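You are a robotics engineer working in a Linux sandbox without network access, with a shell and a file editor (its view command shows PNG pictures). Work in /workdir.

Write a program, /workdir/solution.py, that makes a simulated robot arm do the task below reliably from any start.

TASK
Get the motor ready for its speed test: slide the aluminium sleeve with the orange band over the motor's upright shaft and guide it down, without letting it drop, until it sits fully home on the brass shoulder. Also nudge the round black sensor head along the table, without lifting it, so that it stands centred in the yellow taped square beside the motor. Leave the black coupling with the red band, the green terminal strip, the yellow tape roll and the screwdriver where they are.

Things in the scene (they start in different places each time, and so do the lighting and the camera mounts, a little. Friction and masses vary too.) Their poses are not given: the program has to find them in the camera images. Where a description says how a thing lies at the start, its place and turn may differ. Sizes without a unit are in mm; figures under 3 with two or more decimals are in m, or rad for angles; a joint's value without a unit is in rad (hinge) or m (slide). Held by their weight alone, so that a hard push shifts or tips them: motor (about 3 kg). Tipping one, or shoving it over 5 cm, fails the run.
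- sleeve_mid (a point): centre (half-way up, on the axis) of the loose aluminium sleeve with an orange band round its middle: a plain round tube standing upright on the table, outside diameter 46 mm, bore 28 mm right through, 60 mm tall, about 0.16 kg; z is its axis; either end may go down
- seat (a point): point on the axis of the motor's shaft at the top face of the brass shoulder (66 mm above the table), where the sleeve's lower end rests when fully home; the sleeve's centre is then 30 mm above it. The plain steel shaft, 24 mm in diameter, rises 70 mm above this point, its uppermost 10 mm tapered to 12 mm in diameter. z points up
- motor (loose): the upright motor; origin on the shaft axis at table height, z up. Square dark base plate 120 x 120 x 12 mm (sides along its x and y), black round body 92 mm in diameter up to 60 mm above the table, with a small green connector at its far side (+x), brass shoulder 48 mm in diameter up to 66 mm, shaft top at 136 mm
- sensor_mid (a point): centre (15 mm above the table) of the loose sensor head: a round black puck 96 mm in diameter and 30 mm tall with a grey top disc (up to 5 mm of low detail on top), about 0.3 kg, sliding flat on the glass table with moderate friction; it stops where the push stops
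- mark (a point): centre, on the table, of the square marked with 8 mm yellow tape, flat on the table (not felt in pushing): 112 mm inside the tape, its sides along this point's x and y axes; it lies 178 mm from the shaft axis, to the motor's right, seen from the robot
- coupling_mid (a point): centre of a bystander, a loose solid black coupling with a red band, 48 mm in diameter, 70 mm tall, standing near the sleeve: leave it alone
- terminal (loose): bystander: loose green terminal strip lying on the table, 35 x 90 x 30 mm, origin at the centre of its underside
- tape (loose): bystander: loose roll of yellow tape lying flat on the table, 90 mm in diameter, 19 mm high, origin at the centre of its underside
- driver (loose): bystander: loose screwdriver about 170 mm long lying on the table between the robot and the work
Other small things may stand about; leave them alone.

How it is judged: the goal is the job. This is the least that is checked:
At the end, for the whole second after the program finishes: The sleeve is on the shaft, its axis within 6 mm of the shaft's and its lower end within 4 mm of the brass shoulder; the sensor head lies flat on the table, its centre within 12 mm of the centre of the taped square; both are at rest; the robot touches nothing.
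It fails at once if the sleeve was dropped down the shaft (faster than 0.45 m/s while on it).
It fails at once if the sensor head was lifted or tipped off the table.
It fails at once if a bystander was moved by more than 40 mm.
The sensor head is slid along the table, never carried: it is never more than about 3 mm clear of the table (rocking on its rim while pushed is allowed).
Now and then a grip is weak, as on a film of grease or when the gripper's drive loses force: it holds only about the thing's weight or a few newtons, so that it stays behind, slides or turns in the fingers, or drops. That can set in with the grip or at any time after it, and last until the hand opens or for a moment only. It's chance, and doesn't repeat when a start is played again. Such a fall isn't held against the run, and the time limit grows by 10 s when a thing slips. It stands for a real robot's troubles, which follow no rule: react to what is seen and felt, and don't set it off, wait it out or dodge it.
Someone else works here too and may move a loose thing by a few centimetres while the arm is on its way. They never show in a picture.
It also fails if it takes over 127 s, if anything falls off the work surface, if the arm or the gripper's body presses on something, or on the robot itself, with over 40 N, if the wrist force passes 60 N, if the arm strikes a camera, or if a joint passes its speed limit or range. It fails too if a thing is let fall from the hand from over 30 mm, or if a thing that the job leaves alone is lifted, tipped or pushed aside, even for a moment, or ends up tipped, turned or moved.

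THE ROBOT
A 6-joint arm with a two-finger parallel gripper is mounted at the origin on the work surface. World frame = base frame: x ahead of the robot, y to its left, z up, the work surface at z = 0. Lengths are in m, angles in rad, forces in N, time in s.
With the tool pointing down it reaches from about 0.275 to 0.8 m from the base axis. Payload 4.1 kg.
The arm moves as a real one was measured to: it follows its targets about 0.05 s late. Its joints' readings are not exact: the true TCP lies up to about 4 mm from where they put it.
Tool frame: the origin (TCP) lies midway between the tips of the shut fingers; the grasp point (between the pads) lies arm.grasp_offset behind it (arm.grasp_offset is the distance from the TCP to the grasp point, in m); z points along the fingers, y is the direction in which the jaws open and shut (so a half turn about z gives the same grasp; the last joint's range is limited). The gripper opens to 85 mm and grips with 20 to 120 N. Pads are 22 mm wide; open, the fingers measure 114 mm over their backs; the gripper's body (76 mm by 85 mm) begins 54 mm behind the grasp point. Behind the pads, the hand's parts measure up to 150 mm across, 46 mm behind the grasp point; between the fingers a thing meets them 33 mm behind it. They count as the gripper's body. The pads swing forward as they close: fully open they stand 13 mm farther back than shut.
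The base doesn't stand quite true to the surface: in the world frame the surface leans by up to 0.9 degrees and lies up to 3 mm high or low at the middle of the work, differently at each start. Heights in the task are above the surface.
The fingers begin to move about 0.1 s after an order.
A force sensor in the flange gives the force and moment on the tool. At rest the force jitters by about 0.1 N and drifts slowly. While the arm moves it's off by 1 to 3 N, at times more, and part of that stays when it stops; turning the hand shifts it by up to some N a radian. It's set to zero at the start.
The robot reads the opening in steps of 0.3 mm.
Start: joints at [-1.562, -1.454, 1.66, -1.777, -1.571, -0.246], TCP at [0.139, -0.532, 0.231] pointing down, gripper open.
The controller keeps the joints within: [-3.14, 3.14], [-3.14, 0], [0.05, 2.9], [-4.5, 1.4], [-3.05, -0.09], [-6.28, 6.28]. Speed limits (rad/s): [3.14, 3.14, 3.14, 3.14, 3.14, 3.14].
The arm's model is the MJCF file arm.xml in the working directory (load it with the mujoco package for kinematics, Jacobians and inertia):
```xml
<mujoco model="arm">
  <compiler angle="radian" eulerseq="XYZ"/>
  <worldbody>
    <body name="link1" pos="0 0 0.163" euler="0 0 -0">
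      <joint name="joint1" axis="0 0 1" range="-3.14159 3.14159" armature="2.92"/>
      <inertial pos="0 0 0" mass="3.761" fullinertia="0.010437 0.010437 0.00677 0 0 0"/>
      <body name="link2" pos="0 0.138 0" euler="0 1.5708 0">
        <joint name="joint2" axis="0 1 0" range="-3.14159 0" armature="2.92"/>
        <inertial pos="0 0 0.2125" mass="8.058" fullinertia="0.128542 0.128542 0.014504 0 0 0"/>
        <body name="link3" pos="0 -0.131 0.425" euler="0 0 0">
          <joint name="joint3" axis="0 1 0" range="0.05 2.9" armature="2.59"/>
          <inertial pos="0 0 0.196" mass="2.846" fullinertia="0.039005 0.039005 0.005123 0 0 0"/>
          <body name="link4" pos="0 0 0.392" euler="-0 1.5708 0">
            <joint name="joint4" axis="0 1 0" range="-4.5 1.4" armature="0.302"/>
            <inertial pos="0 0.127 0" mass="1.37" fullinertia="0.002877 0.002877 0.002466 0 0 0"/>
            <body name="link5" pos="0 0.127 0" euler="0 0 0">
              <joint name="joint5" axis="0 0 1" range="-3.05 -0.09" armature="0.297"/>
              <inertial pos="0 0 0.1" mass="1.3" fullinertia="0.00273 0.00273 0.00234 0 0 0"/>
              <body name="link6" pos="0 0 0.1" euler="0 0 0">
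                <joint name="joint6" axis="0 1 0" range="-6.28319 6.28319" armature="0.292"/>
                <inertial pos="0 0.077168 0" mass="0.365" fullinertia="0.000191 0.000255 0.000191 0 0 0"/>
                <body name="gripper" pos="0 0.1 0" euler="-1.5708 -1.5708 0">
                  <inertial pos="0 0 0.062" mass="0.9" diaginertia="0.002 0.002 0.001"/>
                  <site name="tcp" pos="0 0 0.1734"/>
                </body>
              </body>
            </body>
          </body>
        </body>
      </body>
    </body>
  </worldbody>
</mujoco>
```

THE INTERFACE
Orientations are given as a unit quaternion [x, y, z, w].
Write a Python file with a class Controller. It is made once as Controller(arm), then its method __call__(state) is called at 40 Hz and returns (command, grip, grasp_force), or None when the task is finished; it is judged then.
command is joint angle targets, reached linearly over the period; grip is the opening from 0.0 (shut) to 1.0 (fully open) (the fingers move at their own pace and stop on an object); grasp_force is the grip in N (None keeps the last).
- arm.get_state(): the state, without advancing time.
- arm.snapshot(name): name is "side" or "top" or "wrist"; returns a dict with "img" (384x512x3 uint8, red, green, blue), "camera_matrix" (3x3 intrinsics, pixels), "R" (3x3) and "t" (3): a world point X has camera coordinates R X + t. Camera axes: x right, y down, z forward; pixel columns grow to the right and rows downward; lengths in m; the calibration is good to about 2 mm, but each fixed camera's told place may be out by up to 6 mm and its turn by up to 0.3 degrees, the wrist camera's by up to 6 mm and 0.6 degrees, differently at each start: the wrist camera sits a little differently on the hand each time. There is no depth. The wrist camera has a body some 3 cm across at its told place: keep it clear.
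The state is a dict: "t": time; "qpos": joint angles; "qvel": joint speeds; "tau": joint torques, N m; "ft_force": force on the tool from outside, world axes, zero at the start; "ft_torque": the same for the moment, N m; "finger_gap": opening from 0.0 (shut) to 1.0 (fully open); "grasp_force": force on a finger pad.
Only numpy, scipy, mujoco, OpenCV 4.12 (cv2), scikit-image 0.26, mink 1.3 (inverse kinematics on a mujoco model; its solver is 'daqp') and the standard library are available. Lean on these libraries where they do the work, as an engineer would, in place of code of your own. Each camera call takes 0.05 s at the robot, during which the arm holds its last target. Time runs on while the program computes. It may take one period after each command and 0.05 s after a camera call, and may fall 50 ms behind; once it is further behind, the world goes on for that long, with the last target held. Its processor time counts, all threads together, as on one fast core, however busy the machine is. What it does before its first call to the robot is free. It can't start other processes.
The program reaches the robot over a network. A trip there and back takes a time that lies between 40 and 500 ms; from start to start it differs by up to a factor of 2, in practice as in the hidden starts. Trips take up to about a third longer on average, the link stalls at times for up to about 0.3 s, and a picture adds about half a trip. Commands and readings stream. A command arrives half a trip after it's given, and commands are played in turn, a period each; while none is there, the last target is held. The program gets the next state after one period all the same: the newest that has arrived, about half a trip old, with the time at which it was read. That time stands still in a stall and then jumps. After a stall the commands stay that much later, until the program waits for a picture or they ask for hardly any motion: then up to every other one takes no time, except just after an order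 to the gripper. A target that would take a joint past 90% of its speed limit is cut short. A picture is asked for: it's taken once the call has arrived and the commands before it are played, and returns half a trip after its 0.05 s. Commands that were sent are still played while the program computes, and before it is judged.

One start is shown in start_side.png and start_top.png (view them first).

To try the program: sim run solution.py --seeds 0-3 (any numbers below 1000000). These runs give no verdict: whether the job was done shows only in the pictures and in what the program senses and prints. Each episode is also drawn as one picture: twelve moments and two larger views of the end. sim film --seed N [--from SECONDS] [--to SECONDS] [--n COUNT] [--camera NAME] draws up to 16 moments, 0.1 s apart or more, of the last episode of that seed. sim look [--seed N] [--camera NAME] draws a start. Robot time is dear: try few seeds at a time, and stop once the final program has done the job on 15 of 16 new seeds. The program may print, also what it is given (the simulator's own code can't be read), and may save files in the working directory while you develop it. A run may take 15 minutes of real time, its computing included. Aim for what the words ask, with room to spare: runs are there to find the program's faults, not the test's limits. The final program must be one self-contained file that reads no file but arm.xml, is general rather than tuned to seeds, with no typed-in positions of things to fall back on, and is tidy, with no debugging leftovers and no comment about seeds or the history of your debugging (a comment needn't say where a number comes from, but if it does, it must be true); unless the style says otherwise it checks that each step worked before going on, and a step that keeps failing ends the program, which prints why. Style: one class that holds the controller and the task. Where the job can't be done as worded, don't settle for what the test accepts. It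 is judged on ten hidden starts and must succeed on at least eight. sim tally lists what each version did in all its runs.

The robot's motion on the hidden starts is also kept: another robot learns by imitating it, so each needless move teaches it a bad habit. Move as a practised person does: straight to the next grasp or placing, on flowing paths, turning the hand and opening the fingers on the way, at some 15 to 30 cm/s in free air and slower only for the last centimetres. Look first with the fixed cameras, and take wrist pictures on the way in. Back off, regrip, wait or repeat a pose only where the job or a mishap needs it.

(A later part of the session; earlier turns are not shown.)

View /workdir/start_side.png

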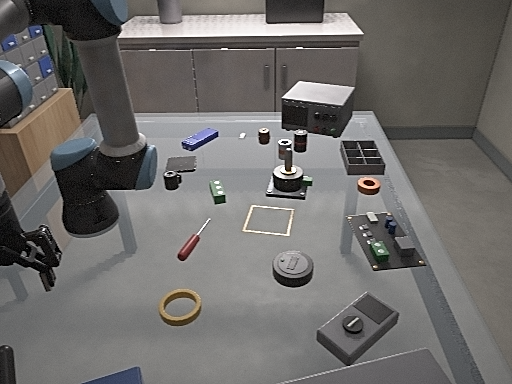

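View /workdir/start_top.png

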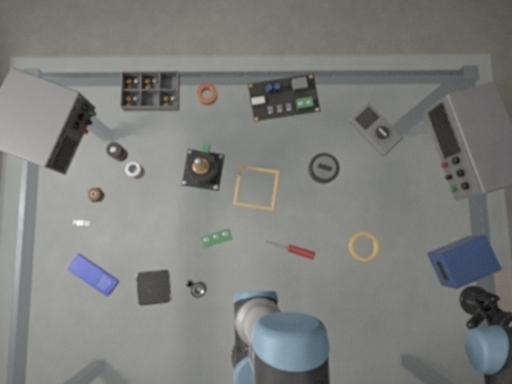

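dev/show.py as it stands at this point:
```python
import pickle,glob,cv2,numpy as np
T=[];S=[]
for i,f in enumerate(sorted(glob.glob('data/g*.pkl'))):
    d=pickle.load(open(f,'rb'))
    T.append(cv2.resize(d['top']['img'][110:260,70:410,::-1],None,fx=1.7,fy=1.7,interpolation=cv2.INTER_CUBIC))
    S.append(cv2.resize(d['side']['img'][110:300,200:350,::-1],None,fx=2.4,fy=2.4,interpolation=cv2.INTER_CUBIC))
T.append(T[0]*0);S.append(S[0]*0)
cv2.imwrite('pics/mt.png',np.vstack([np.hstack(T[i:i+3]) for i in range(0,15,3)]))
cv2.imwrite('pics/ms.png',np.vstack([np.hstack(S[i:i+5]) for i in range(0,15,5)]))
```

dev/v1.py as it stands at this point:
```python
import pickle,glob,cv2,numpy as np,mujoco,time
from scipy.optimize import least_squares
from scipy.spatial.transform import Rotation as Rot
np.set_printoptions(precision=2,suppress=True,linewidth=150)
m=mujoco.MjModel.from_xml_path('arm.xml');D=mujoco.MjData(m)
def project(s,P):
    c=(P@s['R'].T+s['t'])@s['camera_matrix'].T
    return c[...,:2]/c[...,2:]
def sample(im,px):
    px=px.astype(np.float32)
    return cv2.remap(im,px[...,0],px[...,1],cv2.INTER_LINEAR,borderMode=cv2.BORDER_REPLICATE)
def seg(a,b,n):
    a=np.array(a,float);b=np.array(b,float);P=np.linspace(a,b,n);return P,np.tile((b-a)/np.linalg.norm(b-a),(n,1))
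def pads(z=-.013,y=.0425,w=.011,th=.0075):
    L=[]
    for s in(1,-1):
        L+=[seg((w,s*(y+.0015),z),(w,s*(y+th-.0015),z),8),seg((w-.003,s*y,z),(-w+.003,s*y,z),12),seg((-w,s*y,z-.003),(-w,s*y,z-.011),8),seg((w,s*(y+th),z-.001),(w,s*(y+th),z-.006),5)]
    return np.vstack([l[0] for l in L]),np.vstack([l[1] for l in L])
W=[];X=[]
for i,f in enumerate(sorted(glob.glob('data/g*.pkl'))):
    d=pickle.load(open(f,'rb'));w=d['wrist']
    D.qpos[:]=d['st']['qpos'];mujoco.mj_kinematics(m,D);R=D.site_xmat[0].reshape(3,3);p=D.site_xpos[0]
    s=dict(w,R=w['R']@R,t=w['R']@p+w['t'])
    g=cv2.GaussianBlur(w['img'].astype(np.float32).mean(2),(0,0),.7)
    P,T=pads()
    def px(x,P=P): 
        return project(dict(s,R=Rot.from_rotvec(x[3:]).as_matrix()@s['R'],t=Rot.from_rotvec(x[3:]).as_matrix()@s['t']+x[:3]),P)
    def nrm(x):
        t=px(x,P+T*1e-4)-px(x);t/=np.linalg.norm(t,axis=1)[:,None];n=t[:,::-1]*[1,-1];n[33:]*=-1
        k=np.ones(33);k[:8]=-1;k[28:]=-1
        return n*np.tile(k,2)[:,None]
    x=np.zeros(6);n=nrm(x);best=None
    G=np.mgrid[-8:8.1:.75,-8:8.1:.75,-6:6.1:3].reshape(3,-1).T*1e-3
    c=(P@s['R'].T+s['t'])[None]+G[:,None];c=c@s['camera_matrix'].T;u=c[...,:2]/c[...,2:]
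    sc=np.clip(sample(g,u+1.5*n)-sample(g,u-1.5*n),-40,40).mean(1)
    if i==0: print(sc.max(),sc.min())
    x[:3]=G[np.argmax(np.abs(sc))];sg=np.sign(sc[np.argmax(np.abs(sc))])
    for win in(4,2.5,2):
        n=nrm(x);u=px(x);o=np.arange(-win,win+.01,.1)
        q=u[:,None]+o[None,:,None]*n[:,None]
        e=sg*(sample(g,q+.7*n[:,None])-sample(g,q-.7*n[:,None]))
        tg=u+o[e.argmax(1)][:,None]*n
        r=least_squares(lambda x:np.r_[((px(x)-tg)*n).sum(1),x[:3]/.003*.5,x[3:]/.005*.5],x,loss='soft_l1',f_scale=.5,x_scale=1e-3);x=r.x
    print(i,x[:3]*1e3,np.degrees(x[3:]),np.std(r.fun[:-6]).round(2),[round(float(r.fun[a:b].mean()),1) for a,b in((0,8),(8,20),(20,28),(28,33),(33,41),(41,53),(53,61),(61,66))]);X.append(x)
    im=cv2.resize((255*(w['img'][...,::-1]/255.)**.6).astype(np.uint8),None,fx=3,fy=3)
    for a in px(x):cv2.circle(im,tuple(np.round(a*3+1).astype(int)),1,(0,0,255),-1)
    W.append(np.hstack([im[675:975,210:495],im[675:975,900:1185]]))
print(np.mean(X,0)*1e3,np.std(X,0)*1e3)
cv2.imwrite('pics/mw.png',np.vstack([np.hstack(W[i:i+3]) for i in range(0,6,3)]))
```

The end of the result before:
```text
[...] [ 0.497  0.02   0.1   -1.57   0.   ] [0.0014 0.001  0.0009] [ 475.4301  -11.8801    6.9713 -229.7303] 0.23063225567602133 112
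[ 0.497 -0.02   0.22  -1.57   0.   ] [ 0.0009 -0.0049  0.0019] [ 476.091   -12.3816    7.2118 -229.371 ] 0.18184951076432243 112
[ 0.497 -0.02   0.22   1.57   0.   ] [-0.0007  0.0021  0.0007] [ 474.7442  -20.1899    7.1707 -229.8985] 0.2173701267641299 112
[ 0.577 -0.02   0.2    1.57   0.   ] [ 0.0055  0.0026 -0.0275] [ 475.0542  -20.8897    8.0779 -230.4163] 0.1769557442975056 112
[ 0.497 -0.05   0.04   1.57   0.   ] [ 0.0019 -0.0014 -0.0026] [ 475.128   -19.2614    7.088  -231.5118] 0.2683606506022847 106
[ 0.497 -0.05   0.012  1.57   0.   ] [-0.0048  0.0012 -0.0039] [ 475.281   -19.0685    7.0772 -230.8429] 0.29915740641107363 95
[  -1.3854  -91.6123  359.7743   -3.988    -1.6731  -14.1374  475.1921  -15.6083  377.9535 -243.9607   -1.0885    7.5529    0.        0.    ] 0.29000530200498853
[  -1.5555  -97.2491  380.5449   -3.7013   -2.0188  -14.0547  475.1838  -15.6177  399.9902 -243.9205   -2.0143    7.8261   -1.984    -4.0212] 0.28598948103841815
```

```bash
cd /workdir; cat >> dev/v4.py <<'E'
print('----')
def res(v):
    o=[];Q=Rot.from_rotvec(v[3:6]).as_matrix()
    P=mk(v[6:10])[0];P[:,2]+=(P[:,:2]-v[6:8])@v[10:12]
    for w,R,p,tg,n,ok in obs:
        c=(P@w['R'].T+w['t'])@Q.T+v[:3];u=c[:,:2]/c[:,2:];K=w['camera_matrix'];u=u*K[0,0]+K[:2,2]
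        o.append(((u-tg)*n).sum(1)[ok])
    return np.r_[np.concatenate(o),(v[8]+(np.array([.497,-.05])-v[6:8])@v[10:12]-.00335)*1e5]
r=least_squares(res,np.r_[np.zeros(6),x,np.zeros(4)],loss='soft_l1',f_scale=.5,x_scale=1e-3);print(r.x*1e3,r.fun.std());v=r.x
Q=Rot.from_rotvec(v[3:6]).as_matrix()
for tag,w,pose,st in sh:
  if tag not in('start','gap.6'):continue
  D.qpos[:]=st['qpos'];mujoco.mj_kinematics(m,D);R=D.site_xmat[0].reshape(3,3).copy();p=D.site_xpos[0].copy()
  s=dict(w,R=Q@w['R']@R,t=Q@(w['R']@p+w['t'])+v[:3]);print('cam',-s['R'].T@s['t'])
  g=cv2.GaussianBlur(w['img'].astype(np.float32).mean(2),(0,0),.7)
  def pads(g):
    z,wf,wb,th,y0=g;y=.0425*st['finger_gap'];L=[]
    for s in(1,-1):
        L+=[seg((wf,s*(y+.0015),z),(wf,s*(y+th-.0015),z),8),seg((wf-.003,s*y,z),(-wb+.003,s*y,z),12),seg((-wb,s*y,z-.003),(-wb,s*y,z-.011),8),seg((wf,s*(y+th),z-.001),(wf,s*(y+th),z-.006),5)]
    return np.vstack([l[0] for l in L])+[0,y0,0],np.vstack([l[1] for l in L])
  x=np.array([-.013 if tag=='start' else -.004,.01,.01,.0075,0])
  for win in (6,4,3,2):
    P,T=pads(x);u=project(s,P);t=project(s,P+T*1e-4)-u;t/=np.linalg.norm(t,axis=1)[:,None];n=t[:,::-1]*[1,-1];n[33:]*=-1
    k=np.ones(33);k[:8]=-1;k[28:]=-1;n=-n*np.tile(k,2)[:,None]
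    o=np.arange(-win,win+.01,.1);q=u[:,None]+o[None,:,None]*n[:,None]
    e=(sample(g,q+.7*n[:,None])-sample(g,q-.7*n[:,None]));tg=u+o[e.argmax(1)][:,None]*n
    rr=least_squares(lambda x:((project(s,pads(x)[0])-tg)*n).sum(1),x,loss='soft_l1',f_scale=.5,x_scale=1e-3);x=rr.x
  print(tag,x*1e3,rr.fun.std())
I=[]
for tag,w,pose,st in sh:
  if tag=='sleeve':I.append(w['img'][110:270,160:320])
  if tag=='motor':I.append(w['img'][80:240,160:320])
cv2.imwrite('pics/m.png',cv2.resize(np.hstack(I)[...,::-1],None,fx=5,fy=5,interpolation=cv2.INTER_CUBIC))
E
python dev/v4.py | sed -n '/----/,$p'
```

View /workdir/pics/m.png

```text
----
[   0.7152    3.2761   -2.289    -4.1571   -2.1595  -12.7838  475.1822  -15.6534    3.6483 -242.5465   -1.2757    7.8752    0.        0.    ] 0.29789778898241875
cam [ 0.0675  0.0082 -0.1407]
start [-14.5767   9.3423  10.1544   7.4534   0.3944] 0.42835877528813554
cam [ 0.0675  0.0081 -0.1406]
gap.6 [-5.3568  9.8344  9.8266  6.9412  0.3182] 0.33077119904692864
```

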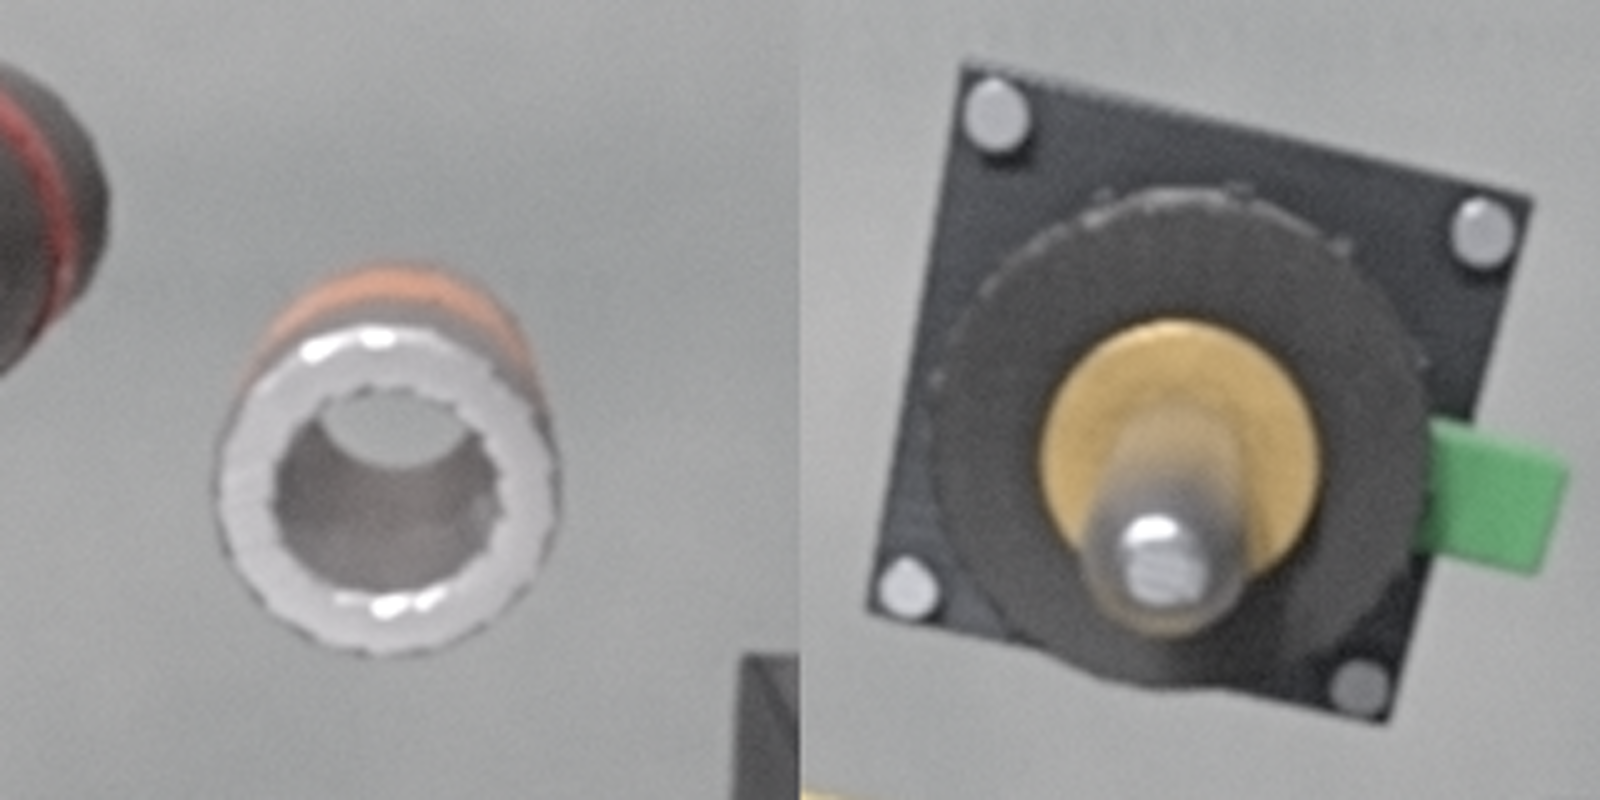

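```bash
cd /workdir; cat > solution.py <<'E'
"""Nudge the sensor head into its taped square, then seat the sleeve on the motor shaft.

The fixed cameras give the layout.  The wrist camera, calibrated against the finger pads,
measures each thing just before it is touched and checks each result.

A hand pose is (x, y, z, yaw, pitch): the TCP, the heading of the tool's x axis (the camera's
side) and a tilt about the jaw axis.  A thing's pose is (x, y, z, roll, pitch, yaw) of the centre
of its underside.  Units are m, rad, N and s.
"""
import cv2
import mink
import mujoco
import numpy as np
from scipy import ndimage
from scipy.optimize import least_squares
from scipy.spatial.transform import Rotation

# Things
SLEEVE_R, BORE_R, SLEEVE_H = 0.023, 0.014, 0.060
BAND_Z = (0.020, 0.040)
PUCK_R, PUCK_H = 0.048, 0.030
PLATE_HALF, PLATE_H, BODY_R, BODY_H = 0.060, 0.012, 0.046, 0.060
SHOULDER_R, SEAT_H, SHAFT_R, SHAFT_H = 0.024, 0.066, 0.012, 0.136
MARK_INNER, MARK_OUTER, MARK_DISTANCE = 0.056, 0.064, 0.178
DRIVER_LENGTH = 0.170

# Hand
STROKE, PAD_HALF, FINGER_THICK = 0.085, 0.011, 0.015
PUSH_GAP, GRASP_GAP, HOLD_GAP = 0.060, 0.072, 0.0
GRIP_FORCE = 20.0
GRASP_HEIGHT = 0.046    # grasp point above the sleeve's lower end: the shaft's tip clears the palm
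PUSH_HEIGHT = 0.007     # TCP above the table; the part-open fingers end some 6 mm higher
PUCK_LEAD = PAD_HALF + np.sqrt(PUCK_R**2 - (PUSH_GAP / 2)**2)   # TCP to the pushed puck's centre

# Motion
PERIOD = 0.025
FAST, NEAR, PUSH, TOUCH, CREEP = 0.28, 0.14, 0.12, 0.04, 0.003
ACCELERATION = 0.7
METRIC = np.array([1, 1, 1, 0.17, 0.2])     # path length per unit of each hand coordinate
CLEAR_HEIGHT = SHAFT_H + 0.045
BUMP_FORCE, JAM_FORCE, CONTACT_FORCE = 25.0, 10.0, 3.0
PUCK_TOLERANCE = 0.005
ATTEMPTS = 4

# Plan views cover the arm's reach; rows run along x and columns along y.
CELL, PLAN_ORIGIN, PLAN_SHAPE = 0.002, np.array([0.15, -0.6]), (350, 600)

# Kinds of edge: weights on the (light, yellow, red) step to the left of a stroke, and whether
# the step may have either sign.
DARK, YELLOW, ORANGE, ANY = (-1, 0, 0, 0), (0, 1.5, 0, 0), (0, 1, 1, 0), (1.5, 0, 0, 1)


class Controller:
    def __init__(self, arm):
        self.arm = arm
        self.model = mujoco.MjModel.from_xml_path("arm.xml")
        self.data = mujoco.MjData(self.model)
        self.joints = mink.Configuration(self.model)
        self.reach_task = mink.FrameTask("tcp", "site", 1.0, 1.0)
        self.state = self.pose = self.steps = None
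        self.gap = STROKE
        self.camera_in_hand = None      # the wrist camera's told pose in the tool frame
        self.mount_error = np.eye(4)    # tool frame as the told camera sees it
        self.heights = []               # measured table heights: (x, y, z, sigma)
        self.obstacles = None           # xy points of everything seen standing on the table
        self.motor = self.mark = self.puck = self.sleeve = None

    def __call__(self, state):
        self.state = state
        if self.steps is None:
            q = state["qpos"]
            self.joints.update(q)
            self.pose = np.r_[self.measured_hand()[:3, 3], q[0] - q[5], 0.0]
            self.steps = self.job()
        try:
            next(self.steps)
        except StopIteration:
            return None
        except RuntimeError as reason:
            self.say(f"giving up: {reason}")
            return None
        self.solve_ik(self.joints, self.pose)
        return self.joints.q.copy(), self.gap / STROKE, GRIP_FORCE

    def say(self, text):
        print(f"{self.state['t']:5.1f} s  {text}")

    # ------------------------------------------------------------------ the task

    def job(self):
        self.survey()
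        placed = seated = False
        for _ in range(ATTEMPTS + 1):
            if not placed:
                yield from self.place_puck()
            if not seated:
                yield from self.place_sleeve()
            view = yield from self.look_at_result()
            placed, seated = self.puck_is_placed(view), self.sleeve_is_seated(view)
            if placed and seated:
                self.say("done: sleeve seated, sensor head centred")
                return
            if not seated:
                yield from self.search_for_sleeve()
        raise RuntimeError("the finished work keeps failing its check")

    def survey(self):
        """Find everything with the fixed cameras and calibrate the wrist camera."""
        top, side = self.look("top"), self.look("side")
        self.calibrate_wrist_camera()
        self.motor = self.find_motor(top)
        self.mark = self.find_mark(top)
        self.puck = self.find_puck(top)
        self.sleeve = self.find_standing_sleeve(top, side)
        if self.sleeve is None:
            raise RuntimeError("the sleeve is not in the pictures")
        self.obstacles = self.find_obstacles(top)
        self.say(f"motor {self.mm(self.motor[:2])}, square {self.mm(self.mark[:2])}, "
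                 f"sensor head {self.mm(self.puck[:2])}, sleeve {self.mm(self.sleeve[:2])}")

    def place_puck(self):
        """Push the puck home, cradled between the two part-open fingers."""
        self.gap = PUSH_GAP
        touching = False
        for _ in range(ATTEMPTS):
            if not touching:
                yield from self.travel(self.push_route()[0] + [0, 0, 0.06, 0, 0])
                self.measure_puck(self.look("wrist"))
            route = self.push_route(resume=touching)
            if not touching:
                above = np.r_[route[0][:2], route[0][2] + 0.035, route[0][3:]]
                legs = [(above, NEAR), (route[0], NEAR), (route[1], TOUCH)]
                legs += [(pose, PUSH) for pose in route[2:]]
            else:
                legs = [(pose, TOUCH) for pose in route[1:]]
            clear = yield from self.move(legs, blend=0.012, until=self.force_exceeds(BUMP_FORCE))
            if clear:
                self.puck[:2] = self.pose[:2] + PUCK_LEAD * self.heading(self.pose[3])
                view = self.look("wrist")
                self.measure_puck(view)
                if self.puck_error() < PUCK_TOLERANCE:
                    return
            else:
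                self.say("the push met an obstruction")
            wanted = self.mark[:2] - self.puck[:2]
            cradled = self.pose[:2] + PUCK_LEAD * self.heading(self.pose[3]) - self.puck[:2]
            touching = (clear and np.linalg.norm(cradled) < 0.005
                        and wanted @ self.heading(self.pose[3]) > 0.8 * np.linalg.norm(wanted))
        raise RuntimeError("the sensor head will not go into the square")

    def place_sleeve(self):
        for _ in range(ATTEMPTS):
            if self.is_lying(self.sleeve) and not (yield from self.stand_sleeve_up()):
                yield from self.search_for_sleeve()
                continue
            if (yield from self.pick_sleeve()) and (yield from self.slide_sleeve_on()):
                return
            yield from self.search_for_sleeve()
            if self.on_shaft(self.sleeve):
                return
        raise RuntimeError("the sleeve could not be brought onto the shaft")

    def pick_sleeve(self):
        """Take the standing sleeve by its upper half."""
        for _ in range(2):
            look_pose = self.grasp_pose() + [0, 0, 0.07, 0, 0]
            yield from self.travel(look_pose, gap=GRASP_GAP)
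            if not self.measure_sleeve(self.look("wrist")):
                return False
            if np.linalg.norm(self.sleeve[:2] - self.pose[:2]) < 0.05:
                break
        grasp = self.grasp_pose()
        legs = [(grasp + [0, 0, 0.055, 0, 0], NEAR), (grasp, NEAR)]
        if not (yield from self.move(legs, blend=0.012, until=self.force_exceeds(BUMP_FORCE))):
            self.say("the fingers met something on the way down")
            return False
        return (yield from self.close_on_sleeve())

    def slide_sleeve_on(self):
        """Carry the sleeve over the shaft, line it up by eye and lower it until it is felt to sit."""
        beside = self.mark[:2] - self.motor[:2]
        yaw = self.nearest_turn(np.arctan2(beside[0], -beside[1]))
        below_tcp = GRASP_HEIGHT - self.arm.grasp_offset
        held = self.frame([0, 0, below_tcp, np.pi, 0, 0])
        hover = np.r_[self.motor[:2], self.table(self.motor) + SHAFT_H + 0.03 + below_tcp, yaw, 0]
        for _ in range(ATTEMPTS):
            over = np.r_[self.pose[:2], hover[2], self.pose[3:] + 0.3 * (hover[3:] - self.pose[3:])]
            if not (yield from self.move([(over, FAST), (hover, FAST)], until=self.sleeve_lost)):
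                self.say("the sleeve slipped out of the fingers")
                return False
            view = self.look("wrist")
            held = self.measure_held_sleeve(view, held)
            if held is None:
                self.say("the sleeve is not seen in the hand")
                return False
            self.measure_motor(view, view["hand"] @ held)
            outcome = yield from self.lower_onto_shaft(held, yaw)
            if outcome == "seated":
                yield from self.release()
                return True
            self.say(f"lowering the sleeve: {outcome}")
            if outcome == "lost":
                return False
            hover[:2] = self.pose[:2]
        raise RuntimeError("the sleeve keeps catching on the shaft")

    def lower_onto_shaft(self, held, yaw):
        """Returns "seated", "blocked" or "lost"."""
        seat = self.hand_for_upright(held, self.motor[:3] + [0, 0, SEAT_H], yaw)
        up = np.array([0, 0, 1.0, 0, 0])
        entry = SHAFT_H - SEAT_H
        rest = self.state["ft_force"].copy()
        legs = [(seat + (entry + 0.012) * up, NEAR), (seat + (entry + 0.003) * up, NEAR),
                (seat + (entry - 0.012) * up, TOUCH), (seat + 0.003 * up, 2 * TOUCH)]
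        for _ in range(ATTEMPTS):
            jammed = self.force_exceeds(JAM_FORCE, rest)
            if (yield from self.move(legs, blend=0.008, until=lambda: jammed() or self.sleeve_lost())):
                break
            yield from self.settle()
            if self.sleeve_lost():
                return "lost"
            force = self.state["ft_force"] - rest
            sideways = np.linalg.norm(force[:2])
            self.say(f"resistance {force.round(1)} N at {self.mm(self.pose[2] - seat[2])} above the seat")
            if force[2] > max(2 * sideways, JAM_FORCE / 2):
                return "blocked"
            if sideways > CONTACT_FORCE:
                seat[:2] += 0.0012 * force[:2] / sideways
            legs = [(np.r_[seat[:2], self.pose[2:]], TOUCH), (seat + 0.003 * up, TOUCH)]
        else:
            return "blocked"
        felt = yield from self.touch_down(0.009)
        if self.sleeve_lost():
            return "lost"
        self.say(f"shoulder {'felt' if felt else 'not felt'} at {self.mm(self.pose[2] - seat[2])} "
                 "from the expected height")
        return "seated"

    def stand_sleeve_up(self):
        """Take a lying sleeve with the hand leaning one way and stand it with the hand leaning the other."""
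        centre = self.sleeve_centre()
        yaw = self.lying_grasp()[3]
        yield from self.travel(np.r_[centre[:2], centre[2] + 0.10, yaw, 0], gap=GRASP_GAP)
        if not self.measure_sleeve(self.look("wrist")):
            return False
        grasp = self.lying_grasp()
        backward = -np.r_[self.hand_frame(grasp)[:3, 2], 0, 0]
        legs = [(grasp + 0.06 * backward + [0, 0, 0.02, 0, 0], FAST), (grasp, NEAR)]
        if not (yield from self.move(legs, until=self.force_exceeds(BUMP_FORCE))):
            return False
        if not (yield from self.close_on_sleeve()):
            return False
        return True

    def search_for_sleeve(self):
        """Open the hand, rise and look for a sleeve that got away."""
        raise RuntimeError("lost")
        yield

    def look_at_result(self):
        yield from self.travel(np.r_[self.motor[:2], self.table(self.motor) + CLEAR_HEIGHT,
                                     self.pose[3], 0])
        return self.look("wrist")

    def puck_is_placed(self, view):
        self.measure_puck(view)
        return self.puck_error() < 1.5 * PUCK_TOLERANCE

    def sleeve_is_seated(self, view):
        guess = np.r_[self.motor[:2], self.motor[2] + SEAT_H, 0, 0, 0]
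        pose, quality = self.fit(view, self.sleeve_outline, guess, [.01, .01, .01, 0, 0, 0], 0.008)
        self.say(f"sleeve seen {self.mm(pose[:3] - guess[:3])} from the seat (fit {quality:.2f})")
        return quality > 0.5 and self.on_shaft(pose)

    def on_shaft(self, sleeve):
        offset = sleeve[:3] - self.motor[:3] - [0, 0, SEAT_H]
        return np.linalg.norm(offset[:2]) < 0.007 and abs(offset[2]) < 0.012

    def puck_error(self):
        return np.linalg.norm(self.puck[:2] - self.mark[:2])

    @staticmethod
    def is_lying(sleeve):
        return abs(sleeve[4]) > 1.0

    def sleeve_centre(self):
        return self.apply(self.frame(self.sleeve), np.array([0, 0, SLEEVE_H / 2]))

    # ------------------------------------------------------------------ choosing grasps and routes

    def push_route(self, resume=False):
        """Hand poses for the push, from just behind the puck: straight unless something is in the way."""
        start, goal = self.puck[:2], self.mark[:2]
        distance = np.linalg.norm(goal - start)
        bearing = self.nearest_turn(np.arctan2(*(goal - start)[::-1]))
        if resume:
            return [self.pose, self.pose + np.r_[goal - start, 0, 0, 0]]
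        u = np.linspace(0, 1, max(3, int(distance / 0.012)))[:, None]
        best_cost, best = np.inf, None
        for bend in np.radians([0, 10, -10, 20, -20, 30, -30, 40, -40]):
            if abs(bend) > distance / 0.15:
                continue
            knee = start + 0.5 * distance * self.heading(bearing + bend)
            centres = (1 - u)**2 * start + 2 * u * (1 - u) * knee + u**2 * goal
            tangents = (1 - u) * (knee - start) + u * (goal - knee)
            yaws = self.nearest_turn(np.arctan2(tangents[:, 1], tangents[:, 0]), bearing)
            hands = centres - PUCK_LEAD * self.heading(yaws)
            hands = np.vstack([hands[0] - 0.010 * self.heading(yaws[0]), hands])
            route = [np.r_[xy, self.table(xy) + PUSH_HEIGHT, yaw, 0]
                     for xy, yaw in zip(hands, np.r_[yaws[0], yaws])]
            room = min(self.clearance(centres[:-1]) - PUCK_R,
                       self.clearance(np.vstack([self.finger_points(p, PUSH_GAP) for p in route])))
            cost = abs(bend) + 100 * max(0.0, 0.012 - room)
            if cost < best_cost:
                best_cost, best = cost, route
        return best

    def grasp_pose(self):
        """Top grasp of the standing sleeve: the least turn that leaves the fingers room."""
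        position = self.sleeve[:3] + [0, 0, GRASP_HEIGHT - self.arm.grasp_offset]
        easy = np.clip(self.pose[3], 0.0, np.pi / 2)
        near = np.linalg.norm(self.pose[:2] - position[:2]) < 0.08

        def cost(pose):
            room = self.clearance(self.finger_points(pose, GRASP_GAP, FINGER_THICK + 0.01))
            turn = abs(pose[3] - self.pose[3]) if near else abs(pose[3] - easy / 2)
            return turn + 60 * max(0.0, 0.025 - room)

        yaws = self.pose[3] + np.arange(-np.pi, np.pi, np.pi / 24)
        return min((np.r_[position, yaw, 0] for yaw in yaws), key=cost)

    def hand_for_upright(self, held, foot, yaw):
        """Hand pose that stands the held sleeve upright with its lower end at foot."""
        pose = np.r_[0, 0, 0, yaw, -np.arctan2(held[0, 2], -held[2, 2])]
        pose[:3] = foot - self.hand_frame(pose)[:3, :3] @ held[:3, 3]
        return pose

    def finger_points(self, pose, gap, thickness=FINGER_THICK):
        across = gap / 2 + np.linspace(0, thickness, 3)
        local = np.array([[x, side * y, 0] for x in (-PAD_HALF, PAD_HALF) for y in across for side in (1, -1)])
        return self.apply(self.hand_frame(pose), local)[:, :2]

    def clearance(self, points):
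        return self.obstacles.query(points)[0].min()

    # ------------------------------------------------------------------ moving and feeling

    def travel(self, goal, gap=None):
        """Free-air move that leaves upward and arches over the motor when it has to."""
        start = self.pose
        line = np.linspace(start[:2], goal[:2], 30)
        past_motor = np.linalg.norm(line - self.motor[:2], axis=1).min() < 0.13
        height = max(goal[2], CLEAR_HEIGHT if past_motor else 0.10)
        legs = []
        if start[2] < PUCK_H and np.linalg.norm(start[:2] - self.puck[:2]) < PUCK_LEAD + 0.01:
            start = start - np.r_[0.008 * self.heading(start[3]), -0.002, 0, 0]
            legs.append((start, NEAR))
        if start[2] < height:
            legs.append((np.r_[start[:2], height, start[3:]], FAST))
        if np.linalg.norm(goal[:2] - start[:2]) > 0.05:
            approach = goal + 0.1 * (start - goal)
            legs.append((np.r_[approach[:2], max(height, goal[2] + 0.04), goal[3:]], FAST))
        legs.append((goal, FAST))
        if not (yield from self.move(legs, gap=gap, until=self.force_exceeds(BUMP_FORCE + 15))):
            raise RuntimeError("the hand struck something in free air")

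    def move(self, legs, blend=0.08, until=None, gap=None):
        """Flow through (pose, speed) legs, setting the gap half-way.  False if `until` cut it short."""
        path = self.time_path(legs, blend)
        for i, pose in enumerate(path):
            if until is not None and until():
                yield from self.brake(path[max(i - 1, 0):])
                return False
            if gap is not None and i >= len(path) // 2:
                self.gap = gap
            self.pose = pose
            yield
        return True

    def brake(self, path):
        speed = np.linalg.norm((path[min(1, len(path) - 1)] - path[0]) * METRIC) / PERIOD
        ticks = int(speed / (3 * ACCELERATION * PERIOD))
        for index in np.cumsum(np.linspace(1, 0, ticks + 2)[1:-1]):
            self.pose = np.array([np.interp(index, np.arange(len(path)), c) for c in path.T])
            yield

    def time_path(self, legs, blend):
        """One pose per period along the legs, with rounded corners and limited acceleration."""
        corners, speeds = [self.pose], []
        for pose, speed in legs:
            if np.linalg.norm((pose - corners[-1]) * METRIC) > 1e-4:
                corners.append(pose)
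                speeds.append(speed)
        if not speeds:
            return self.pose[None]
        corners = np.array(corners) * METRIC
        lengths = np.linalg.norm(np.diff(corners, axis=0), axis=1)
        directions = np.diff(corners, axis=0) / lengths[:, None]
        points, caps = [corners[:1]], [[0.0]]
        for k, speed in enumerate(speeds):
            last = k == len(speeds) - 1
            before = 0 if last else min(blend, lengths[k] / 2)
            count = int(lengths[k] / 0.002) + 3
            points.append(np.linspace(points[-1][-1], corners[k + 1] - before * directions[k], count)[1:])
            caps.append(np.full(count - 1, speed))
            if not last:
                after = min(blend, lengths[k + 1] / 2)
                u = np.linspace(0, 1, 21)[1:, None]
                points.append(corners[k + 1] - (1 - u)**2 * before * directions[k]
                              + u**2 * after * directions[k + 1])
                caps.append(np.repeat([speed, speeds[k + 1]], 10))
        points, caps = np.vstack(points), np.concatenate(caps)
        keep = np.r_[True, np.linalg.norm(np.diff(points, axis=0), axis=1) > 1e-7]
        points, caps = points[keep], caps[keep]
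        steps = np.linalg.norm(np.diff(points, axis=0), axis=1)
        turning = np.linalg.norm(np.diff(np.diff(points, axis=0) / steps[:, None], axis=0), axis=1)
        curvature = 2 * turning / (steps[1:] + steps[:-1]) + 1e-6
        caps[1:-1] = np.minimum(caps[1:-1], np.sqrt(1.5 * ACCELERATION / curvature))
        caps[-1] = 0.0
        ramp = 2 * ACCELERATION * np.r_[0, np.cumsum(steps)]
        squared = np.minimum(np.minimum.accumulate(caps**2 - ramp) + ramp,
                             np.minimum.accumulate((caps**2 + ramp)[::-1])[::-1] - ramp)
        speed = np.sqrt(np.maximum(squared, 1e-8))
        times = np.r_[0, np.cumsum(2 * steps / (speed[1:] + speed[:-1]))]
        ticks = np.arange(-PERIOD, times[-1] + 3 * PERIOD, PERIOD)
        path = np.column_stack([np.interp(ticks, times, c) for c in points.T])
        return ndimage.uniform_filter1d(path, 5, axis=0, mode="nearest") / METRIC

    def settle(self):
        """Hold still until the delayed readings have caught up with the commands."""
        for _ in range(60):
            yield
            if np.linalg.norm(self.state["qpos"] - self.joints.q) < 0.004:
                return

    def touch_down(self, depth):
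        """Creep down until the held sleeve is felt to bear on something."""
        rest = self.state["ft_force"][2]
        for _ in range(int(depth / (CREEP * PERIOD))):
            if self.state["ft_force"][2] - rest > CONTACT_FORCE:
                return True
            if self.sleeve_lost():
                break
            self.pose = self.pose - [0, 0, CREEP * PERIOD, 0, 0]
            yield
        return False

    def close_on_sleeve(self):
        self.gap = HOLD_GAP
        for _ in range(60):
            yield
            if self.sleeve_lost() or (self.state["grasp_force"] > 1 and self.opening() < 2 * SLEEVE_R + 0.002):
                break
        good = abs(self.opening() - 2 * SLEEVE_R) < 0.003
        self.say(f"fingers closed at {self.mm(self.opening())}" + ("" if good else ": not the sleeve"))
        return good

    def release(self):
        self.gap = GRASP_GAP
        for _ in range(12):
            yield

    def opening(self):
        return self.state["finger_gap"] * STROKE

    def sleeve_lost(self):
        return self.opening() < 2 * SLEEVE_R - 0.005

    def force_exceeds(self, limit, rest=None):
        rest = self.state["ft_force"].copy() if rest is None else rest
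        return lambda: np.linalg.norm(self.state["ft_force"] - rest) > limit

    # ------------------------------------------------------------------ finding things in a whole picture

    def find_motor(self, view):
        light = self.plan(view, view["features"][..., 0], BODY_H)
        brass = self.ring(self.plan(view, view["features"][..., 1], SEAT_H), 0.018)
        xy, score = self.peak(np.minimum(1 - self.ring(light, 0.038).max(0), 2 * brass.mean(0)))
        if score < 0.2:
            raise RuntimeError("the motor is not in the pictures")
        return self.fit(view, self.motor_outline, np.r_[xy, 0, 0, 0, 0], [.01, .01, 0, 0, 0, .2], 0.006,
                        turns=np.arange(-0.75, 0.8, 0.075))[0]

    def find_mark(self, view):
        yaw = self.motor[5]
        guess = np.r_[self.motor[:2] + MARK_DISTANCE * self.heading(yaw - np.pi / 2), 0, 0, 0, yaw]
        pose, quality = self.fit(view, self.mark_outline, guess, [.02, .02, 0, 0, 0, .2], 0.03,
                                 turns=np.arange(-0.15, 0.16, 0.05))
        if quality < 0.3:
            raise RuntimeError("the taped square is not in the pictures")
        return pose

    def find_puck(self, view):
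        light = self.plan(view, view["features"][..., 0], PUCK_H)
        rim = self.ring(light, PUCK_R - 0.005)
        contrast = np.minimum(self.ring(light, PUCK_R + 0.010) - rim, 2 * (self.ring(light, 0.030) - rim))
        xy, score = self.peak((contrast.mean(0) + contrast.min(0)) / 2)
        if score < 0.12:
            raise RuntimeError("the sensor head is not in the pictures")
        return self.fit(view, self.puck_outline, np.r_[xy, 0, 0, 0, 0], [.01, .01, 0, 0, 0, 0], 0.006)[0]

    def find_standing_sleeve(self, top, side):
        """A pale, colourless ring round a darker bore from above, with an orange band from the side."""
        light = self.plan(top, top["features"][..., 0], SLEEVE_H)
        tint = self.plan(top, np.abs(top["features"][..., 1:]).sum(2), SLEEVE_H)
        wall = (SLEEVE_R + BORE_R) / 2
        face = self.ring(light, wall)
        score = (np.minimum((face - cv2.GaussianBlur(light, (0, 0), 2)).min(0), 0.2)
                 - np.maximum(0.9 - face.mean(0), 0)
                 - np.maximum(self.ring(tint, wall).mean(0) - 0.08, 0)
                 - np.maximum(0.75 - self.ring(light, SLEEVE_R + 0.005).mean(0), 0))
        orange = np.clip(side["features"][..., 1:].min(2), 0, 0.2)
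        xy, best = self.peak(score + cv2.blur(self.plan(side, orange, BAND_Z[0]), (7, 11)))
        return np.r_[xy, 0, 0, 0, 0] if best > 0.1 else None

    def find_obstacles(self, view):
        """Whatever differs from the bare table, less the tape, the puck and the sleeve."""
        light, yellow, red = np.moveaxis(self.plan(view, view["features"], 0.01), 2, 0)
        solid = (light < 0.65) | (light > 1.4) | (np.abs(yellow) > 0.15) | (np.abs(red) > 0.12)
        cells = np.argwhere(solid)
        points = PLAN_ORIGIN + CELL * cells
        local = (points - self.mark[:2]) @ self.frame(self.mark)[:2, :2]
        on_tape = (np.abs(local).max(1) < MARK_OUTER + 0.006) & (red[solid] < 0.2)
        keep = ~on_tape
        for pose, radius, height in ((self.puck, PUCK_R, PUCK_H), (self.sleeve, SLEEVE_R, SLEEVE_H)):
            keep &= ~self.shadowed(view, np.c_[points, np.full(len(points), 0.01)],
                                   [(pose, radius + 0.008, height)])
        return cKDTree(np.vstack([points[keep], self.driver_blade(light, (red > 0.25) & (yellow < red))]))

    @staticmethod
    def driver_blade(light, red):
        """Points along the screwdriver's thin blade, which is too faint to show up by itself."""
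        labels, count = ndimage.label(red)
        blobs = [np.argwhere(labels[box] == k + 1) + [box[0].start, box[1].start]
                 for k, box in enumerate(ndimage.find_objects(labels))]
        ridge = np.abs(light - cv2.GaussianBlur(light, (0, 0), 4))
        for cells in sorted(blobs, key=len, reverse=True)[:3]:
            centre = cells.mean(0)
            axis = np.linalg.svd(cells - centre, full_matrices=False)[2][0]
            length = np.ptp(cells @ axis)
            if length > 2.5 * np.ptp(cells @ [-axis[1], axis[0]]):
                along = np.arange(length / 2 + 4, DRIVER_LENGTH / CELL - length / 2)[:, None]
                blade = max((centre + along * axis, centre - along * axis),
                            key=lambda line: ndimage.map_coordinates(ridge, line.T, order=1).sum())
                return PLAN_ORIGIN + CELL * blade
        return np.empty((0, 2))

    @staticmethod
    def plan(view, image, z):
        """The picture resampled onto the horizontal plane at height z."""
        R, t = view["camera"][:3, :3], view["camera"][:3, 3]
        homography = view["K"] @ np.c_[CELL * R[:, 1], CELL * R[:, 0], R @ np.r_[PLAN_ORIGIN, z] + t]
        return cv2.warpPerspective(np.ascontiguousarray(image), homography, PLAN_SHAPE[::-1],
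                                   flags=cv2.INTER_LINEAR | cv2.WARP_INVERSE_MAP,
                                   borderMode=cv2.BORDER_REPLICATE)

    @staticmethod
    def ring(plan, radius):
        """For every cell of a plan view, the values at twelve points on a circle round it."""
        shifts = [radius / CELL * np.array([np.cos(a), np.sin(a)]) for a in np.arange(12) * np.pi / 6]
        return np.stack([cv2.warpAffine(plan, np.c_[np.eye(2), shift], PLAN_SHAPE[::-1],
                                        borderMode=cv2.BORDER_REPLICATE) for shift in shifts])

    @staticmethod
    def peak(score):
        cell = np.unravel_index(score.argmax(), score.shape)
        return PLAN_ORIGIN + CELL * np.array(cell), score[cell]

    # ------------------------------------------------------------------ measuring with the wrist camera

    def calibrate_wrist_camera(self):
        """Correct the told camera mount so that the open pads appear where they are."""
        view = self.look("wrist")
        in_hand = dict(view, camera=view["camera"] @ view["hand"], hand=None)
        pose, quality = self.fit(in_hand, self.pads_outline, np.zeros(6), [.004, .004, .004, 0, 0, .005],
                                 0.009, step=0.001)
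        if quality < 0.5:
            raise RuntimeError("the finger pads are not in the wrist picture")
        self.mount_error = self.frame(pose)

    def measure_puck(self, view):
        """Update the puck and, when enough of it shows, the square."""
        self.puck[2] = self.table(self.puck)
        pose, quality = self.fit(view, self.puck_outline, self.puck, [.05, .05, .005, 0, 0, 0], 0.06)
        if quality < 0.35:
            raise RuntimeError("the sensor head is not where it was seen")
        shift, self.puck = pose[:2] - self.puck[:2], pose
        first = not self.heights
        self.heights.append(np.r_[pose[:3], 0.001])
        self.mark[2] = self.table(self.mark)
        mark, quality = self.fit(view, self.mark_outline, self.mark, [.01, .01, .003, 0, 0, .02], 0.018,
                                 hidden_by=[(pose, PUCK_R + 0.002, PUCK_H)])
        if quality > 0.35:
            self.shift_layout(mark[:2] - self.mark[:2])
            self.mark = mark
            self.heights.append(np.r_[mark[:3], 0.001])
        elif first and np.linalg.norm(shift) < 0.015:
            self.shift_layout(shift)
        self.say(f"sensor head at {self.mm(pose[:3])}, {self.mm(pose[:2] - self.mark[:2])} from the "
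                 f"square's centre (square fit {quality:.2f}, shift {self.mm(shift)})")

    def shift_layout(self, shift):
        """Carry the overhead camera's error, once measured, over to the rest of what it saw."""
        if self.layout_is_rough:
            for pose in (self.mark, self.motor, self.sleeve):
                pose[:2] += shift
            self.obstacles = cKDTree(self.obstacles.data + shift)

    def measure_sleeve(self, view):
        guess = self.sleeve.copy()
        guess[2] = self.table(guess)
        pose, quality = self.fit(view, self.sleeve_outline, guess, [.05, .05, .002, 0, 0, 0], 0.055)
        self.say(f"sleeve at {self.mm(pose[:3])}, {self.mm(pose[:3] - guess[:3])} from the guess (fit {quality:.2f})")
        if quality > 0.5:
            self.sleeve = pose
        return quality > 0.5

    def measure_held_sleeve(self, view, expected):
        """The sleeve's frame in the tool frame, or None."""
        guess = self.pose_of(view["hand"] @ expected, self.pose[3])
        pose, quality = self.fit(dict(view, hand=None), self.sleeve_outline, guess,
                                 [.003, .003, .003, 0, .03, 0], 0.005, step=0.001)
        held = np.linalg.inv(view["hand"]) @ self.frame(pose)
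        self.say(f"sleeve in hand at {self.mm(held[:3, 3])}, tilt {np.degrees(pose[4]):.1f} deg (fit {quality:.2f})")
        return held if quality > 0.4 else None

    def measure_motor(self, view, sleeve_frame):
        self.motor[2] = self.table(self.motor)
        sleeve = (sleeve_frame[:3, 3], SLEEVE_R + 0.003, SLEEVE_H)
        pose, quality = self.fit(view, self.motor_outline, self.motor, [.05, .05, .003, 0, 0, .2], 0.05,
                                 turns=(-0.1, 0, 0.1), hidden_by=[sleeve])
        self.say(f"motor at {self.mm(pose[:3])}, {self.mm(pose[:3] - self.motor[:3])} from the guess (fit {quality:.2f})")
        if quality < 0.3:
            raise RuntimeError("the motor is not where it was seen")
        self.motor = pose
        self.layout_is_rough = False

    def table(self, where):
        """Height of the table: a plane through the measurements, drawn toward level at zero."""
        rows = np.array(self.heights).reshape(-1, 4)
        design = np.c_[np.ones(len(rows)), rows[:, :2] - where[:2]] / rows[:, 3:]
        prior = np.diag([1 / 0.005, 1 / 0.008, 1 / 0.008])
        return np.linalg.lstsq(np.vstack([design, prior]), np.r_[rows[:, 2] / rows[:, 3], 0, 0, 0])[0][0]

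    def look(self, name):
        """A picture as (light, yellow, red) relative to the table, with the camera's pose."""
        shot = self.arm.snapshot(name)
        self.state = self.arm.get_state()
        image = shot["img"]
        camera, hand = np.eye(4), None
        camera[:3, :3], camera[:3, 3] = shot["R"], shot["t"]
        small = cv2.resize(image, None, fx=0.25, fy=0.25, interpolation=cv2.INTER_AREA)
        if name == "wrist":
            if self.camera_in_hand is None:
                self.camera_in_hand = camera @ self.measured_hand()
            hand = np.linalg.inv(camera) @ self.camera_in_hand
            camera = self.camera_in_hand @ self.mount_error @ np.linalg.inv(hand)
            table = np.percentile(small[:len(small) * 3 // 5], 60, axis=(0, 1))
        else:
            table = cv2.resize(cv2.medianBlur(small, 21), image.shape[1::-1])
        ratio = cv2.GaussianBlur(image.astype(np.float32), (0, 0), 0.7) / (table + 1.0)
        features = cv2.transform(ratio, np.array([[1 / 3, 1 / 3, 1 / 3], [0.5, 0.5, -1], [1, -1, 0]]))
        return dict(features=features.astype(np.float32), K=shot["camera_matrix"], camera=camera, hand=hand)

    # ------------------------------------------------------------------ fitting outlines to edges

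    def fit(self, view, outline, guess, sigma, reach, step=0.002, turns=(0,), hidden_by=()):
        """Pose at which an outline best lies on the picture's edges, and the share of it that does.

        A grid search within `reach` of the guess is followed by robust least squares on the
        coordinates with a nonzero prior `sigma`.
        """
        sigma = np.array(sigma, float)
        free = sigma > 0
        span = np.arange(-reach, reach + step / 2, step)
        offsets = np.array([(x, y, 0) for x in span for y in span], np.float32)
        best_score, pose = -np.inf, None
        for turn in turns:
            turned = guess + np.r_[0, 0, 0, 0, 0, turn]
            _, points, normals, kinds, shown = self.trace(view, outline, turned, hidden_by)
            some = slice(None, None, 2)
            pixels = self.project(view, points[some].astype(np.float32) + offsets[:, None])
            scores = np.clip(self.edge_step(view, pixels, 2.0 * normals[some], kinds[some]), -0.1, 0.2)
            scores = (scores * shown[some]).sum(1) if hidden_by else scores.sum(1)
            if scores.max() > best_score:
                best_score, pose = scores.max(), turned + np.r_[offsets[scores.argmax()], 0, 0, 0]
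        for window in (4.0, 2.5, 1.5):
            local, points, normals, kinds, shown = self.trace(view, outline, pose, hidden_by)
            across = np.arange(-window, window + 0.05, 0.125)[:, None, None]
            pixels = self.project(view, points) + across * normals
            steps = self.edge_step(view, pixels, 0.8 * normals, kinds)
            strongest = steps.argmax(0)
            found = shown & (steps.max(0) > 0.04) & (strongest > 0) & (strongest < len(across) - 1)
            edges = pixels[strongest, np.arange(len(points))][found]
            if found.sum() < 12:
                return pose, 0.0

            def residuals(values):
                trial = pose.copy()
                trial[free] = values
                seen = self.project(view, self.apply(self.frame(trial), local[found]))
                return np.r_[((seen - edges) * normals[found]).sum(1), (trial - guess)[free] / sigma[free]]

            result = least_squares(residuals, pose[free], loss="soft_l1", f_scale=0.5, x_scale=sigma[free],
                                   max_nfev=12)
            pose[free] = result.x
        return pose, np.sum(np.abs(result.fun[:found.sum()]) < 1.0) / len(points)

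    def trace(self, view, outline, pose, hidden_by):
        """An outline's own and world points, their leftward image normals, edge kinds and visibility."""
        frame = self.frame(pose)
        strokes = outline(self.apply(np.linalg.inv(view["camera"] @ frame), np.zeros(3)))
        local = np.vstack([line[keep] for line, _, keep in strokes])
        tangents = np.vstack([np.gradient(line, axis=0)[keep] for line, _, keep in strokes])
        kinds = np.vstack([np.tile(kind, (len(line), 1))[keep] for line, kind, keep in strokes])
        points = self.apply(frame, local)
        pixels = self.project(view, points)
        along = self.project(view, self.apply(frame, local + 0.01 * tangents)) - pixels
        normals = along[:, ::-1] * [1, -1] / np.linalg.norm(along, axis=1, keepdims=True)
        size = np.array(view["features"].shape[1::-1])
        shown = ((pixels > 3) & (pixels < size - 4)).all(1) & ~self.shadowed(view, points, hidden_by)
        if view["hand"] is not None:
            to_hand = np.linalg.inv(view["hand"])
            eye = self.apply(to_hand @ np.linalg.inv(view["camera"]), np.zeros(3))
            rays = self.apply(to_hand, points) - eye
            x, y, _ = (eye + rays * (-0.015 - eye[2]) / rays[:, 2:]).T     # where they pass the pad tips
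            shown &= (x > PAD_HALF + 0.004) | ((np.abs(y) < self.opening() / 2 - 0.002) & (x > -0.024))
        return local, points, normals, kinds.astype(np.float32), shown

    def shadowed(self, view, points, cylinders):
        """Which points are hidden behind upright cylinders, each (foot, radius, height)."""
        eye = self.apply(np.linalg.inv(view["camera"]), np.zeros(3))
        hidden = np.zeros(len(points), bool)
        for foot, radius, height in cylinders:
            for z in foot[2] + np.linspace(0, height, 5):
                crossing = eye + (points - eye) * (z - eye[2]) / (points[:, 2:] - eye[2])
                hidden |= np.linalg.norm(crossing[:, :2] - foot[:2], axis=1) < radius
        return hidden

    @staticmethod
    def edge_step(view, pixels, reach, kinds):
        left, right = (cv2.remap(view["features"], (pixels + side * reach).astype(np.float32), None,
                                 cv2.INTER_LINEAR, borderMode=cv2.BORDER_REPLICATE) for side in (1, -1))
        step = np.einsum("...nc,nc->...n", left - right, kinds[:, :3])
        return np.where(kinds[:, 3] > 0, np.abs(step), step)

    # An outline lists strokes (points, kind of edge, which points to use) as seen from `eye`,
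    # all in the thing's own frame.  Circles and squares run anticlockwise, the inside on their left.

    def puck_outline(self, eye):
        top, bottom = self.circle(PUCK_R, PUCK_H, 96), self.circle(PUCK_R, 0, 96)
        facing = top[:, :2] @ eye[:2] > PUCK_R**2
        return [(top, DARK, ~facing), (bottom, DARK, facing)]

    def mark_outline(self, eye):
        return ([(side[::-1], YELLOW, slice(None)) for side in self.square(MARK_INNER, 0, 0.048)]
                + [(side, YELLOW, slice(None)) for side in self.square(MARK_OUTER, 0, 0.056)])

    def motor_outline(self, eye):
        def past(line, radius, height):
            crossing = line + (eye - line) * (height - line[:, 2:]) / (eye[2] - line[:, 2:])
            rays = np.linspace(line, crossing, 6)
            return np.linalg.norm(rays[..., :2], axis=2).min(0) > radius + 0.002

        shoulder = self.circle(SHOULDER_R, SEAT_H, 64)
        strokes = [(shoulder, YELLOW, past(shoulder, SHAFT_R, SHAFT_H))]
        for side in self.square(PLATE_HALF, PLATE_H, 0.054):
            if side.mean(0)[:2] @ eye[:2] > PLATE_HALF**2:
                side[:, 2] = 0
            by_connector = (side[:, 0] > BODY_R) & (np.abs(side[:, 1]) < 0.02)
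            strokes.append((side, DARK, past(side, BODY_R, BODY_H) & ~by_connector))
        return strokes

    def sleeve_outline(self, eye):
        outer, bore = self.circle(SLEEVE_R - 0.0004, SLEEVE_H, 48), self.circle(BORE_R, SLEEVE_H, 48)
        facing = outer[:, :2] @ eye[:2] > 1.3 * SLEEVE_R**2
        return [(outer, ANY, slice(None)), (bore, ANY, slice(None)),
                (self.circle(SLEEVE_R, BAND_Z[0], 48), ORANGE, facing),
                (self.circle(SLEEVE_R, BAND_Z[1], 48)[::-1], ORANGE, facing[::-1])]

    @staticmethod
    def pads_outline(eye):
        """Silhouette of the open pads' tips in the tool frame, measured with a calibrated wrist camera."""
        x, inner, outer, z = 0.0098, STROKE / 2, STROKE / 2 + 0.0074, -0.0145
        right = [np.linspace((x, outer, z - 0.006), (x, outer, z - 0.001), 6),
                 np.linspace((x, outer - 0.0015, z), (x, inner + 0.0015, z), 10),
                 np.linspace((x - 0.003, inner, z), (0.003 - x, inner, z), 14),
                 np.linspace((-x, inner, z - 0.003), (-x, inner, z - 0.010), 8)]
        left = [line[::-1] * [1, -1, 1] for line in right]
        return [(line, DARK, slice(None)) for line in right + left]

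    @staticmethod
    def circle(radius, z, count):
        angles = np.arange(count) * 2 * np.pi / count
        return np.c_[radius * np.cos(angles), radius * np.sin(angles), np.full(count, z)]

    @staticmethod
    def square(half, z, extent):
        side = np.linspace((half, -extent, z), (half, extent, z), 20)
        return [Rotation.from_euler("z", k * np.pi / 2).apply(side) for k in range(4)]

    # ------------------------------------------------------------------ geometry

    def solve_ik(self, joints, pose, iterations=2):
        self.reach_task.set_target(mink.SE3.from_matrix(self.hand_frame(pose)))
        for _ in range(iterations):
            joints.integrate_inplace(mink.solve_ik(joints, [self.reach_task], 1.0, "daqp", damping=1e-5), 1.0)

    def measured_hand(self):
        self.data.qpos[:] = self.state["qpos"]
        mujoco.mj_kinematics(self.model, self.data)
        hand, tcp = np.eye(4), self.data.site("tcp")
        hand[:3, :3], hand[:3, 3] = tcp.xmat.reshape(3, 3), tcp.xpos
        return hand

    def hand_frame(self, pose):
        return self.frame([*pose[:3], np.pi, pose[4], pose[3]])

    @staticmethod
    def frame(pose):
        matrix = np.eye(4)
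        matrix[:3, :3], matrix[:3, 3] = Rotation.from_euler("xyz", pose[3:]).as_matrix(), pose[:3]
        return matrix

    def pose_of(self, frame, yaw):
        """Pose of a round thing whose axis leans only along the heading yaw."""
        return np.r_[frame[:3, 3], 0, np.arctan2(frame[:2, 2] @ self.heading(yaw), frame[2, 2]), yaw]

    @staticmethod
    def apply(frame, points):
        return points @ frame[:3, :3].T + frame[:3, 3]

    @staticmethod
    def project(view, points):
        matrix = (view["K"] @ view["camera"][:3]).astype(points.dtype)
        rays = points @ matrix[:, :3].T + matrix[:, 3]
        return rays[..., :2] / rays[..., 2:]

    @staticmethod
    def heading(yaw):
        return np.stack([np.cos(yaw), np.sin(yaw)], axis=-1)

    @staticmethod
    def nearest_turn(yaw, centre=np.pi / 2):
        return centre + (yaw - centre + np.pi) % (2 * np.pi) - np.pi

    @staticmethod
    def mm(length):
        return f"{np.round(1000 * np.asarray(length), 1)} mm"
E
sed -i 's/^from scipy.spatial.transform/from scipy.spatial import cKDTree\n&/; s/^        self.heights = \[\] .*/&\n        self.layout_is_rough = True/' solution.py
cat > dev/off.py <<'E'
import sys,pickle,glob,time,cv2,numpy as np
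sys.path.insert(0,'/workdir')
import solution as S
np.set_printoptions(precision=4,suppress=True,linewidth=170)
class Arm:
    grasp_offset=.0187
    def __init__(s,d):s.d=d
    def snapshot(s,n):return s.d[n]
    def get_state(s):return s.d['st']
def make(d):
    c=S.Controller(Arm(d));c.state=d['st'];q=c.state['qpos'];c.joints.update(q);c.pose=np.r_[c.measured_hand()[:3,3],q[0]-q[5],0];return c
if __name__=='__main__':
  I=[]
  for f in sorted(glob.glob('data/g*.pkl')):
    c=make(pickle.load(open(f,'rb')));t=time.process_time();c.survey();r=c.push_route();g=c.grasp_pose()
    print('   ',round(time.process_time()-t,2),c.mount_error[:3,3]*1e3,c.motor[5].round(2),c.mark[5].round(2),np.linalg.norm(c.mark[:2]-c.motor[:2]).round(4),(r[0][3]-r[-1][3]).round(2),g[3].round(2))
    im=np.ascontiguousarray(c.plan(c.look('top'),c.arm.d['top']['img'],.01)[...,::-1])
    def dr(P,col):
        k=np.round((P-S.PLAN_ORIGIN)/S.CELL).astype(int).clip(0,[349,599]);im[k[:,0],k[:,1]]=col
    dr(c.obstacles.data,(255,0,255))
    for p in r:dr(c.finger_points(p,.06),(0,255,0))
    dr(c.finger_points(g,.072),(0,255,0))
    I.append(im[::-1,::-1][30:330])
  I.append(I[0]*0);cv2.imwrite('pics/m.png',np.vstack([np.hstack(I[i:i+3]) for i in range(0,15,3)]))
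E
python dev/off.py
```

```text
  0.0 s  motor [550.7 151. ] mm, square [476.5 -12.2] mm, sensor head [ 535.1 -202.9] mm, sleeve [510. 398.] mm
    0.31 [-3.5197  1.2501 -3.7576] -0.25 -0.24 0.1793 -0.0 -0.01
Traceback (most recent call last):
  File "/workdir/dev/off.py", line 15, in <module>
    c=make(pickle.load(open(f,'rb')));t=time.process_time();c.survey();r=c.push_route();g=c.grasp_pose()
                                                            ~~~~~~~~^^
  File "/workdir/solution.py", line 114, in survey
    self.mark = self.find_mark(top)
                ~~~~~~~~~~~~~~^^^^^
  File "/workdir/solution.py", line 492, in find_mark
    raise RuntimeError("the taped square is not in the pictures")
RuntimeError: the taped square is not in the pictures
```

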